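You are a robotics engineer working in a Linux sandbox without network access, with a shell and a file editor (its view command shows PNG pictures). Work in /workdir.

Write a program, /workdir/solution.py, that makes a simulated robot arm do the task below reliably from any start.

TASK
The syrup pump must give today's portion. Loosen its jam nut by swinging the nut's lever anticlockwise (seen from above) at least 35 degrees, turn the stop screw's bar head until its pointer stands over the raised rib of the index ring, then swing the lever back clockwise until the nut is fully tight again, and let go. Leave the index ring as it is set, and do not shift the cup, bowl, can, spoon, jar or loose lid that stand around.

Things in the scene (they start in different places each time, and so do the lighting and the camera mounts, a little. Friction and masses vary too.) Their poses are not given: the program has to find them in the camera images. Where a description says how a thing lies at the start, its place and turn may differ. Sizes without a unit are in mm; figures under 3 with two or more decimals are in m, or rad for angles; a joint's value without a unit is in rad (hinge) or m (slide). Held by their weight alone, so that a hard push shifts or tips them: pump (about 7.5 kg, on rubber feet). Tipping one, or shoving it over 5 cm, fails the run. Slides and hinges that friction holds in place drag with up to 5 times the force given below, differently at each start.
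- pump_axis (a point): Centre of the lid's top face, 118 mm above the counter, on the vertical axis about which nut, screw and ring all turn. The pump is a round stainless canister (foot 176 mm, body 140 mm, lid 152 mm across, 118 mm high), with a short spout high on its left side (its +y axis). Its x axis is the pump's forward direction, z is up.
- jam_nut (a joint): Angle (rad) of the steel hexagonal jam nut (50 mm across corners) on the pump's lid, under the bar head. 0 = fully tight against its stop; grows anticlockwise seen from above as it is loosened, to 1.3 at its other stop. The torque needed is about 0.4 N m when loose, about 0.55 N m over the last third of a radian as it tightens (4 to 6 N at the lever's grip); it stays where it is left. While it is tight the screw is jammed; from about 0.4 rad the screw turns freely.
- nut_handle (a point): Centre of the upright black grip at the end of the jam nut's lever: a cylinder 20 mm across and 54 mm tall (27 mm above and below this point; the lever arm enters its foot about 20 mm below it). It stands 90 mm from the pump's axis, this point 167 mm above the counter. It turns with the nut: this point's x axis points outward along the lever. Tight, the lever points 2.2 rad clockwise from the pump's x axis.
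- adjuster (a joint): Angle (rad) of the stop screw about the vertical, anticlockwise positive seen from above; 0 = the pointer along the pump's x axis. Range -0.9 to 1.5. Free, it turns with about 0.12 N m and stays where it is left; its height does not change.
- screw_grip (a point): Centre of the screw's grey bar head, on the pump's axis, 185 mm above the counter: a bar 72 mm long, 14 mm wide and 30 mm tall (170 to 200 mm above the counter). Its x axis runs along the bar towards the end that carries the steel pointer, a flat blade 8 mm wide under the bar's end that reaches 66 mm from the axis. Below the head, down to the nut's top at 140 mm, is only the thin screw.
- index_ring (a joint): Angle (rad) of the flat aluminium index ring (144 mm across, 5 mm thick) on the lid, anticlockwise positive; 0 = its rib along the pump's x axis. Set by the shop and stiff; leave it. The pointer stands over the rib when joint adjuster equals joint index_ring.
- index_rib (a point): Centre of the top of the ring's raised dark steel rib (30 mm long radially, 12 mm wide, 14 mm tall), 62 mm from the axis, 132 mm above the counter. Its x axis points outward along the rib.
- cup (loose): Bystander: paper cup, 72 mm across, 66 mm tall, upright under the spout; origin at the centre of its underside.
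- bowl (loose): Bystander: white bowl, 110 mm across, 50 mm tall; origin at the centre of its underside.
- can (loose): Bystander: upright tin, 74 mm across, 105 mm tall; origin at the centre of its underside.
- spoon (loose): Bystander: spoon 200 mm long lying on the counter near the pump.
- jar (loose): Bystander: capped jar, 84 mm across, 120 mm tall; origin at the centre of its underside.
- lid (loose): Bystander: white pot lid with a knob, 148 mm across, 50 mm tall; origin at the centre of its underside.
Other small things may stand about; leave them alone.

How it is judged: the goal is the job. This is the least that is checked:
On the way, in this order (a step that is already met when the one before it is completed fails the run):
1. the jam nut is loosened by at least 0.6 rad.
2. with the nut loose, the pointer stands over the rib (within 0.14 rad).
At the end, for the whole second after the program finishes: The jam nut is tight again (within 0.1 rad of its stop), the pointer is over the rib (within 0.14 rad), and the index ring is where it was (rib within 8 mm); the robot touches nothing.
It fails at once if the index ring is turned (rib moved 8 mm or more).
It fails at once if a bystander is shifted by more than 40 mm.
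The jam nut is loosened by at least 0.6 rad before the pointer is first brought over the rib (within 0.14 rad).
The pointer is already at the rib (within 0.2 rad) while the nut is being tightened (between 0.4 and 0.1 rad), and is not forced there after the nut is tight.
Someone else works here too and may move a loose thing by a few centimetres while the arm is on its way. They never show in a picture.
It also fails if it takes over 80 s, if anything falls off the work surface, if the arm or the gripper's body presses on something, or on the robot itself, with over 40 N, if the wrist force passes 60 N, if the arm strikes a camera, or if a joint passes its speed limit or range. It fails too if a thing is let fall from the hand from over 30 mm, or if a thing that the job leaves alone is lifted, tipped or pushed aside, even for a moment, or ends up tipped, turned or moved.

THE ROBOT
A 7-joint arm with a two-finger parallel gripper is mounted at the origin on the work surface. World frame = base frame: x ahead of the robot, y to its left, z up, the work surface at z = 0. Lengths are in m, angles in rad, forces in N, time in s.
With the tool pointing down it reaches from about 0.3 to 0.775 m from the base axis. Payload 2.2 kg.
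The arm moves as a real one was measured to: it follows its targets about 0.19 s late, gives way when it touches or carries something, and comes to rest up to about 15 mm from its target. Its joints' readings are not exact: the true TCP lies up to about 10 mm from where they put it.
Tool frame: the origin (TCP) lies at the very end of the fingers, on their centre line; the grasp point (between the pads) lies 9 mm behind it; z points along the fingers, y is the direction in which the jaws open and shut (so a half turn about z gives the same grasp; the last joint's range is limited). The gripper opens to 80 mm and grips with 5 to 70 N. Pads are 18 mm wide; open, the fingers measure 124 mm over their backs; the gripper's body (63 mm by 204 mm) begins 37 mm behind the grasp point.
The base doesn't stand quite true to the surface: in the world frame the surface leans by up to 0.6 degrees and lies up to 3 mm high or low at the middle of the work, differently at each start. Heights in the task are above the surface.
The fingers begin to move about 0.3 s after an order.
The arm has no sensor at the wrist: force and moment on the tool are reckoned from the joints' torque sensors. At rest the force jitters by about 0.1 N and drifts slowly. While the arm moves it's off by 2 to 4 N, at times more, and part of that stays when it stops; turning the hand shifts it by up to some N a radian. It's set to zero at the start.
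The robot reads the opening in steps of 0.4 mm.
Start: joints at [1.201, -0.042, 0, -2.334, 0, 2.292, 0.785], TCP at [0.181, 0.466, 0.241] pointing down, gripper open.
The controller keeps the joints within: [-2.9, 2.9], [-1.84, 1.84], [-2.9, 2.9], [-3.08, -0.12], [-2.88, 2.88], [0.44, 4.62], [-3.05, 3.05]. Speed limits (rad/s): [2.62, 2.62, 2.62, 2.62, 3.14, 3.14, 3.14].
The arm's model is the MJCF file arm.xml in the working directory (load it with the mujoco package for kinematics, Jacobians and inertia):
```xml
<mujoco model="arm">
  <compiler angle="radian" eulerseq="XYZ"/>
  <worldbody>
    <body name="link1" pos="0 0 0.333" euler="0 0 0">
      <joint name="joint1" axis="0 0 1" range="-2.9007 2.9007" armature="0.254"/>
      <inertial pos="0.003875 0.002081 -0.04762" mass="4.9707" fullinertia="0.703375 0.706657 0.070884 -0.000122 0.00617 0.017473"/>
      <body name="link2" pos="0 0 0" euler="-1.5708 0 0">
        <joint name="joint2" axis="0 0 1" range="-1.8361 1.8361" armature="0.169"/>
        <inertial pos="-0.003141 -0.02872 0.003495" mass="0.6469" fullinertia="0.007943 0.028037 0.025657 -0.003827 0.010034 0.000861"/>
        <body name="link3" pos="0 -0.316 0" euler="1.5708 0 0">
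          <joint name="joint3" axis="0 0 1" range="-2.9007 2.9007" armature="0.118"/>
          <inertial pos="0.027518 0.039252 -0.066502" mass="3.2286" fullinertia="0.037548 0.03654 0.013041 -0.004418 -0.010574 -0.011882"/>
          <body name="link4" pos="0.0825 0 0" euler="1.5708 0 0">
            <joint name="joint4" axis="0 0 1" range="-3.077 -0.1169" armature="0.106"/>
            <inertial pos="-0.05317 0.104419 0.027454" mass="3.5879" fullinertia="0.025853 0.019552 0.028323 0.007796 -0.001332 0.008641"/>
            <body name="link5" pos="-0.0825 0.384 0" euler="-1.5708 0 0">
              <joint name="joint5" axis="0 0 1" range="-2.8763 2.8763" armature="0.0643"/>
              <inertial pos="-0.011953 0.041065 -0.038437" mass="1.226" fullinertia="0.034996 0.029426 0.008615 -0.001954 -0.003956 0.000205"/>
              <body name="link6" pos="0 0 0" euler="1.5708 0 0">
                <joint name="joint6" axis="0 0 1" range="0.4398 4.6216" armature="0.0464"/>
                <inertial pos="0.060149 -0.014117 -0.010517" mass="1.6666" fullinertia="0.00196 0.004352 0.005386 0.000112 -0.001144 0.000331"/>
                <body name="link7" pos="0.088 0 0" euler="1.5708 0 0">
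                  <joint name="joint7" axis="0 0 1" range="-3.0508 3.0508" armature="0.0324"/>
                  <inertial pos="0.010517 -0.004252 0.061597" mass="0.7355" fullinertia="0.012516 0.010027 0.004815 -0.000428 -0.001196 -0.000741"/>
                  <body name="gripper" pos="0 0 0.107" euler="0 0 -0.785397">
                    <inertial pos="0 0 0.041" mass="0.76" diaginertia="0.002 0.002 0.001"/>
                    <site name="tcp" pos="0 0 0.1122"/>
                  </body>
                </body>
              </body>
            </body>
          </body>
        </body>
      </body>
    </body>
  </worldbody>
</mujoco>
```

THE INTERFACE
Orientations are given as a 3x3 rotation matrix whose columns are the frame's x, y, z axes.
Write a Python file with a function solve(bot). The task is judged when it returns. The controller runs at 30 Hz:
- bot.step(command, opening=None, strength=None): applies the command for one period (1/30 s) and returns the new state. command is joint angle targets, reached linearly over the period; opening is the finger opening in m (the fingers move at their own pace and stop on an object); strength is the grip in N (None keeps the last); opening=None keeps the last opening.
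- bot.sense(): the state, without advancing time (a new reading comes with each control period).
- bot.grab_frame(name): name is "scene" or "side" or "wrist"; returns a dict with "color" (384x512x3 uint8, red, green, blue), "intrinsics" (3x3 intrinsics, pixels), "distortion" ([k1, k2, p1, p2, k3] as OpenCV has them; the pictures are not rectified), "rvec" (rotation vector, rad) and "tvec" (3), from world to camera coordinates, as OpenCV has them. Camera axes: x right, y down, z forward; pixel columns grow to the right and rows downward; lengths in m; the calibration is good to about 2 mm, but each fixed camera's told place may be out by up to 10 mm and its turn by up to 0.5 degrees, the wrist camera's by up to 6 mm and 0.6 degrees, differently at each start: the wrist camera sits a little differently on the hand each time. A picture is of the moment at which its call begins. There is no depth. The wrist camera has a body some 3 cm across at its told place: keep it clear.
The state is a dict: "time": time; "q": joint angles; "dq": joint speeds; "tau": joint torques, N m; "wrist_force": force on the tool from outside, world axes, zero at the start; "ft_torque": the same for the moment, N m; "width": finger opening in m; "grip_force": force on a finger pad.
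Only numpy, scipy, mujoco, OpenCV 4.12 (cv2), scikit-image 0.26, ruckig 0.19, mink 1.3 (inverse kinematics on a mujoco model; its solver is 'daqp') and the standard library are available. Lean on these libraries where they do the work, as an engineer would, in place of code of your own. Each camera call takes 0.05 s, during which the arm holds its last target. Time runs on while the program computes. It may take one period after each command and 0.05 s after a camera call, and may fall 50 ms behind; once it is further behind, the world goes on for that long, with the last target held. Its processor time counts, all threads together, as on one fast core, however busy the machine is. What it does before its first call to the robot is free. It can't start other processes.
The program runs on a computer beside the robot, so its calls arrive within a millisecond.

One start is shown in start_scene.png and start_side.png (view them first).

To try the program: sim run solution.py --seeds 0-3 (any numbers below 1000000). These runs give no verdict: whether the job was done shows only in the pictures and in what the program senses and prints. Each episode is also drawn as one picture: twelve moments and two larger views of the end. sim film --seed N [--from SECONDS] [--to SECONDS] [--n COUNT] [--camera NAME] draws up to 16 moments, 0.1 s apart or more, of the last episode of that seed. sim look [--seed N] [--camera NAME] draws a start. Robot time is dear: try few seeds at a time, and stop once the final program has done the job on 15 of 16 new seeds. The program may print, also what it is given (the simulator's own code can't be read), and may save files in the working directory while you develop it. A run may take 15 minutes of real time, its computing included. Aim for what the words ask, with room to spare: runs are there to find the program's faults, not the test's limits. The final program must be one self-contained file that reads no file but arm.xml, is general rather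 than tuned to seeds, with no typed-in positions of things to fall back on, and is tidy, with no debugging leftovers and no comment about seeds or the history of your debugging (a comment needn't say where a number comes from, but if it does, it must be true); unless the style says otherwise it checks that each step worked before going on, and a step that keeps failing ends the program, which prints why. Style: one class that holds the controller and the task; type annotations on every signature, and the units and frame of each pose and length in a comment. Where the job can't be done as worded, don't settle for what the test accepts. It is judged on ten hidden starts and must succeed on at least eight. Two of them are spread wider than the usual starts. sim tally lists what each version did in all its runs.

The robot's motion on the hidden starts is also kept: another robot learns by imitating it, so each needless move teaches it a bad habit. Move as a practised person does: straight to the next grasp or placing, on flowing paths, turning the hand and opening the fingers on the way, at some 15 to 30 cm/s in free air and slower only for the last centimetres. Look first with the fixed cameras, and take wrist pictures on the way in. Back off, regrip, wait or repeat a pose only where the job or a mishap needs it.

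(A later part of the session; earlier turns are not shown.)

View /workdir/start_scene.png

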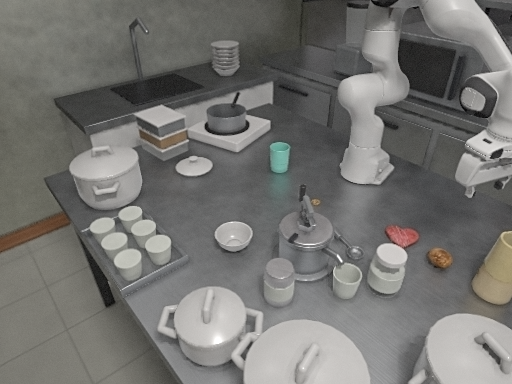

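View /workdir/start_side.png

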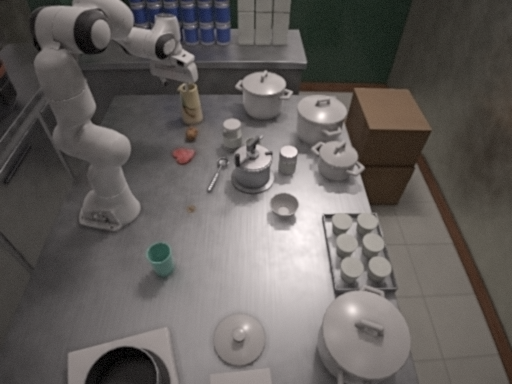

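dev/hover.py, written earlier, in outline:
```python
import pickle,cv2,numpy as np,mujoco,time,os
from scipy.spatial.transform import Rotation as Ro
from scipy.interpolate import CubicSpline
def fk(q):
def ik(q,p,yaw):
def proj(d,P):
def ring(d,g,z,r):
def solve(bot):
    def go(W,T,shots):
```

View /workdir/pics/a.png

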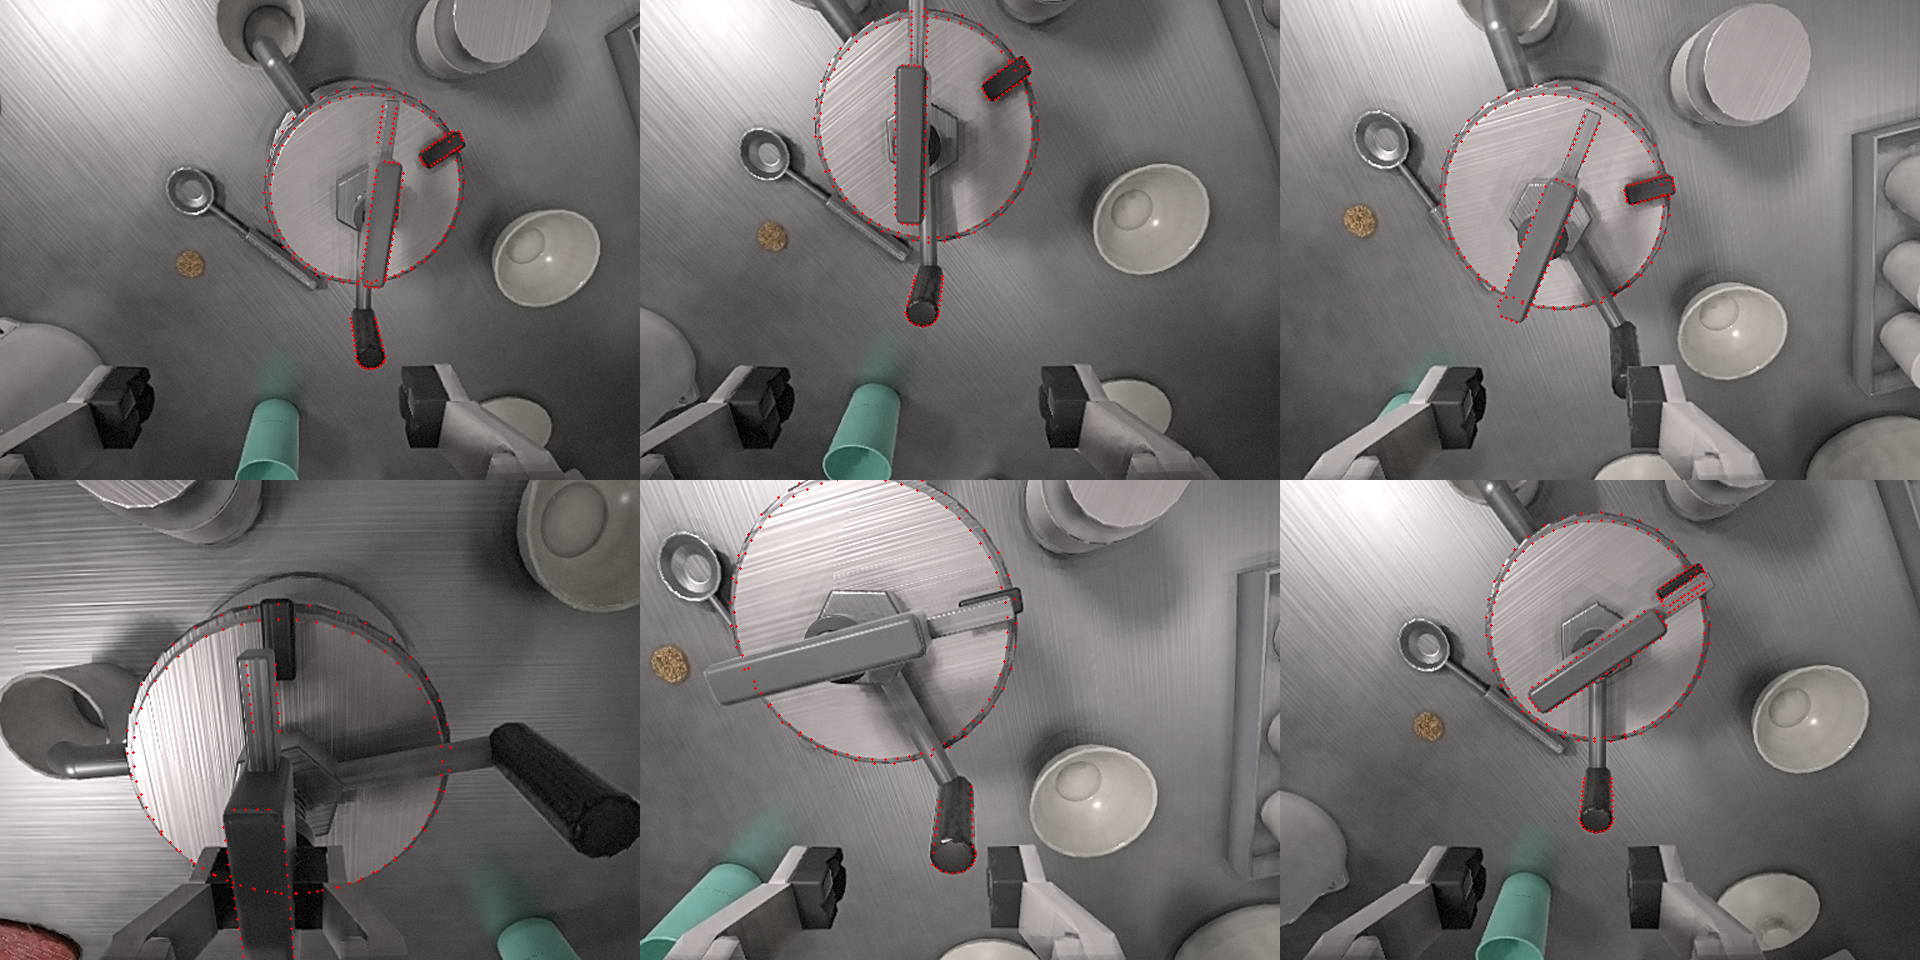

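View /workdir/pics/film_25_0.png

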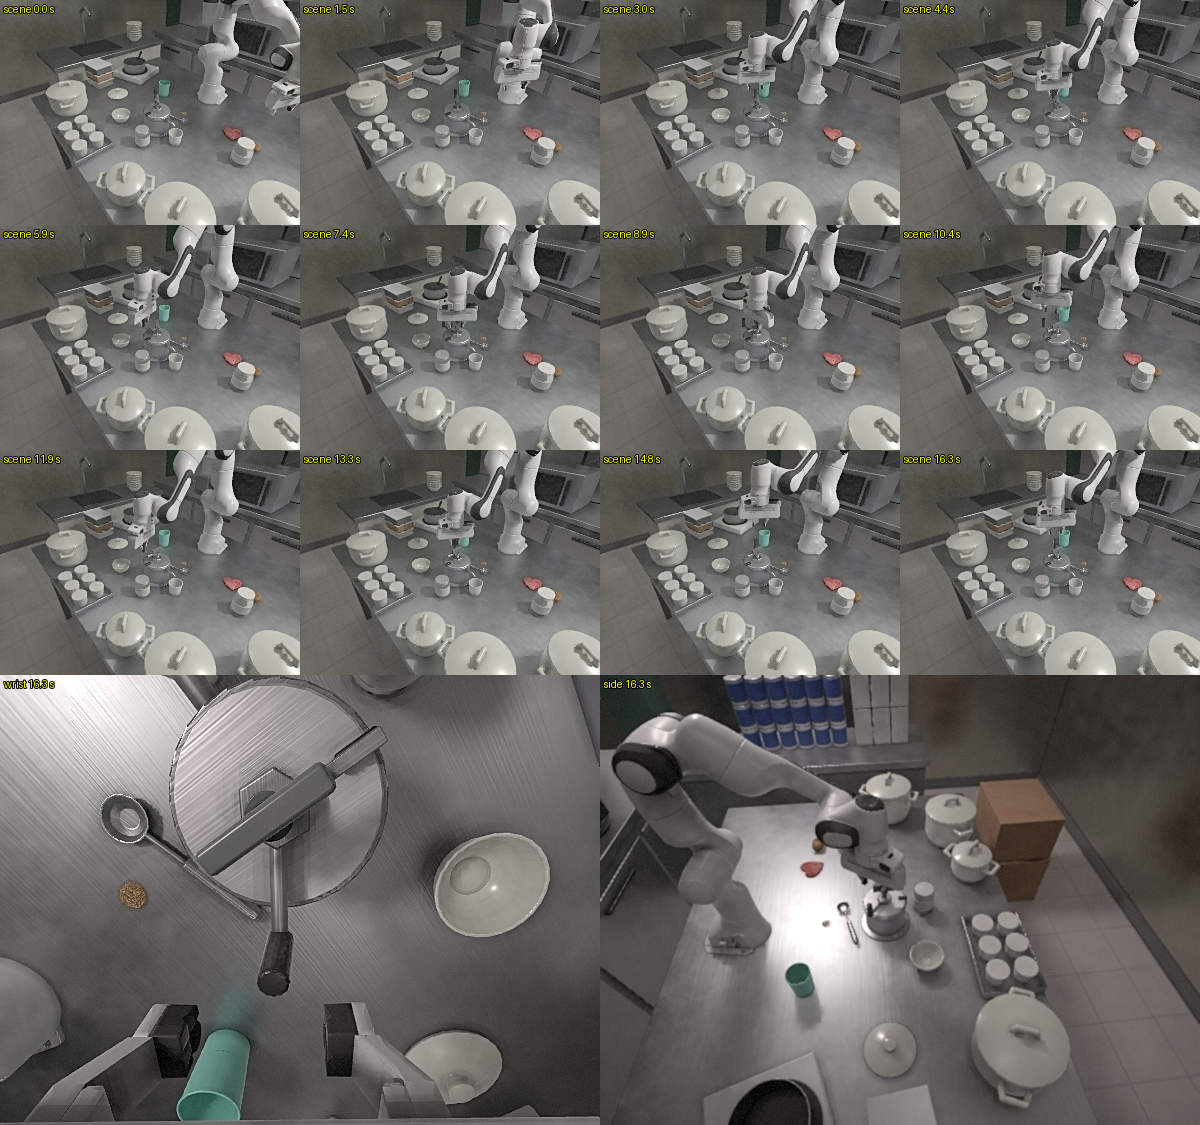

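```bash
cd /workdir; cat > dev/ident.py <<'E'
import pickle,glob,sys,numpy as np,mujoco
sys.path[:0]=['dev','.'];from hover import fk,m,D
from scipy.optimize import least_squares
np.set_printoptions(precision=3,suppress=True,linewidth=200)
runs=[]
d=pickle.load(open('data/run_0.474_-0.008.pkl','rb'));L=d['log']
runs.append((np.array([s['time'] for s in L]),np.array([s['cmd'] for s in L]),np.array([s['q'] for s in L]),np.array([s['dq'] for s in L]),np.array([s['grip_force']<1 for s in L]),np.array([s['tau'] for s in L])))
for f in sorted(glob.glob('data/hov*'))[::4]:
    L=pickle.load(open(f,'rb'))['log'];runs.append((np.array([s['time'] for c,s in L]),np.array([c for c,s in L]),np.array([s['q'] for c,s in L]),np.array([s['dq'] for c,s in L]),np.ones(len(L),bool),0))
def cmdat(t,c,tt):
    T=np.c_[t-1/30+1e-6,t].ravel();C=np.stack([np.vstack([c[:1],c[:-1]]),c],1).reshape(-1,7)
    return np.array([np.interp(tt,T,C[:,j]) for j in range(7)]).T
for j in (0,1,3,5,6):
  for dl in (0,.02,.04,.06,.08,.1):
    A=[];b=[]
    for t,c,q,dq,ok,_ in runs:
        dd=np.gradient(dq,t,axis=0);e=cmdat(t,c,t-dl)-q
        A.append(np.c_[dq[:,j],dd[:,j],np.tanh(dq[:,j]/.02),0*t+1][ok]);b.append(e[ok,j])
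    A=np.vstack(A);b=np.concatenate(b);x=np.linalg.lstsq(A,b,rcond=None)[0];print(j,dl,x*1e3,(A@x-b).std()*1e3)
t,c,q,dq,ok,_=runs[0]
print(np.c_[t,c[:,6],q[:,6],dq[:,6],c[:,3],q[:,3],dq[:,3]][290:340])
E
python dev/ident.py
```

```text
0 0 [173.035  15.764   9.815  -4.044] 8.208479095169828
0 0.02 [154.037  13.608   9.668  -3.691] 7.111871506658116
0 0.04 [135.224  11.407   9.48   -3.377] 6.349255128508561
0 0.06 [116.734   9.114   9.211  -3.139] 5.902647728640243
0 0.08 [98.466  6.694  8.913 -2.981] 5.855837120262971
0 0.1 [79.58   4.477  8.647 -2.838] 6.041845660054735
1 0 [170.375  25.604  20.345  -6.261] 14.422907446452834
1 0.02 [167.097  22.566  18.151  -6.105] 12.408752938975493
1 0.04 [162.632  19.497  16.116  -5.952] 10.802713986493881
1 0.06 [155.79   16.361  14.394  -5.807] 9.677809982863533
1 0.08 [146.631  13.264  12.963  -5.665] 9.025295840034035
1 0.1 [136.218  10.156  11.66   -5.554] 8.70674899970146
3 0 [157.361  17.904  18.888   4.362] 13.621686335402925
3 0.02 [151.515  15.218  17.389   4.268] 12.430365340021115
3 0.04 [144.49   12.555  16.001   4.171] 11.547643855996405
3 0.06 [135.103   9.934  14.833   4.069] 10.949308615471766
3 0.08 [123.363   7.436  13.904   3.969] 10.59337246462377
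3 0.1 [110.351   4.972  13.042   3.885] 10.413629421465473
5 0 [155.13   16.262  23.963  -3.069] 14.654373498290425
5 0.02 [148.859  13.403  21.982  -2.984] 13.377321642878858
5 0.04 [140.997  10.534  20.255  -2.893] 12.58360757303702
5 0.06 [129.949   7.637  19.035  -2.789] 12.168062761668908
5 0.08 [115.772   4.917  18.301  -2.676] 11.978242812388844
5 0.1 [99.937  2.293 17.752 -2.605] 11.948164211572639
6 0 [307.343  14.344 -24.802  -9.018] 55.078618248514445
6 0.02 [290.658  11.056 -25.806  -8.693] 52.049821471772766
6 0.04 [273.584   7.825 -26.656  -8.418] 49.95368966930946
6 0.06 [255.701   4.702 -27.201  -8.242] 48.73294913371663
6 0.08 [237.226   1.79  -27.545  -8.177] 48.28864858771742
6 0.1 [217.578  -1.    -27.698  -8.17 ] 48.366950986708815
[[10.05   0.265  0.703 -1.254 -2.367 -2.423  0.275]
 [10.083  0.145  0.653 -1.711 -2.362 -2.414  0.299]
 [10.117  0.025  0.592 -1.921 -2.359 -2.404  0.301]
 [10.15  -0.08   0.527 -1.943 -2.359 -2.394  0.272]
 [10.183 -0.175  0.462 -1.957 -2.359 -2.386  0.226]
 [10.217 -0.267  0.397 -1.98  -2.36  -2.379  0.165]
 [10.25  -0.36   0.33  -2.012 -2.359 -2.375  0.093]
 [10.283 -0.45   0.263 -2.044 -2.356 -2.373  0.029]
 [10.317 -0.541  0.194 -2.077 -2.352 -2.373 -0.   ]
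 [10.35  -0.633  0.124 -2.104 -2.347 -2.373 -0.005]
 [10.383 -0.723  0.054 -2.122 -2.341 -2.373  0.001]
 [10.417 -0.814 -0.017 -2.136 -2.335 -2.373  0.   ]
 [10.45  -0.906 -0.088 -2.138 -2.328 -2.373  0.003]
 [10.483 -0.997 -0.16  -2.129 -2.322 -2.372  0.022]
 [10.517 -1.089 -0.23  -2.114 -2.315 -2.371  0.05 ]
 [10.55  -1.183 -0.3   -2.095 -2.309 -2.369  0.086]
 [10.583 -1.274 -0.37  -2.07  -2.304 -2.365  0.122]
 [10.617 -1.366 -0.439 -2.049 -2.3   -2.361  0.153]
 [10.65  -1.459 -0.507 -2.031 -2.298 -2.355  0.176]
 [10.683 -1.548 -0.574 -2.012 -2.297 -2.349  0.188]
 [10.717 -1.636 -0.641 -2.006 -2.297 -2.343  0.183]
 [10.75  -1.718 -0.708 -2.003 -2.299 -2.337  0.169]
 [10.833 -1.838 -0.875 -2.027 -2.306 -2.326  0.084]
 [10.867 -1.831 -0.943 -2.054 -2.315 -2.324  0.061]
 [10.9   -1.827 -1.012 -2.061 -2.321 -2.323  0.015]
 [10.933 -1.814 -1.081 -2.079 -2.325 -2.323 -0.011]
 [10.967 -1.787 -1.15  -2.099 -2.328 -2.323 -0.035]
 [11.    -1.749 -1.22  -2.102 -2.331 -2.325 -0.056]
 [11.033 -1.703 -1.29  -2.103 -2.334 -2.327 -0.068]
 [11.067 -1.653 -1.361 -2.108 -2.336 -2.329 -0.069]
 [11.1   -1.599 -1.431 -2.103 -2.337 -2.331 -0.057]
 [11.133 -1.539 -1.493 -1.52  -2.339 -2.333 -0.043]
 [11.167 -1.478 -1.531 -0.78  -2.341 -2.334 -0.024]
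 [11.2   -1.426 -1.546 -0.151 -2.342 -2.334 -0.004]
 [11.233 -1.384 -1.545  0.191 -2.344 -2.334 -0.002]
 [11.267 -1.353 -1.533  0.533 -2.346 -2.334 -0.002]
 [11.3   -1.33  -1.511  0.732 -2.347 -2.334  0.002]
 [11.333 -1.316 -1.485  0.824 -2.347 -2.334 -0.003]
 [11.367 -1.309 -1.458  0.822 -2.348 -2.334 -0.002]
 [11.4   -1.305 -1.431  0.754 -2.349 -2.334 -0.001]
 [11.433 -1.303 -1.408  0.645 -2.35  -2.334  0.   ]
 [11.467 -1.302 -1.388  0.526 -2.351 -2.334  0.001]
 [11.5   -1.301 -1.373  0.416 -2.352 -2.334  0.001]
 [11.533 -1.298 -1.36   0.324 -2.354 -2.334  0.002]
 [11.567 -1.295 -1.351  0.252 -2.355 -2.335 -0.007]
 [11.6   -1.291 -1.343  0.202 -2.356 -2.335 -0.018]
 [11.633 -1.287 -1.337  0.172 -2.357 -2.336 -0.031]
 [11.667 -1.283 -1.332  0.156 -2.358 -2.337 -0.046]
 [11.7   -1.279 -1.327  0.128 -2.367 -2.339 -0.089]
 [11.733 -1.278 -1.323  0.119 -2.368 -2.342 -0.086]]
```

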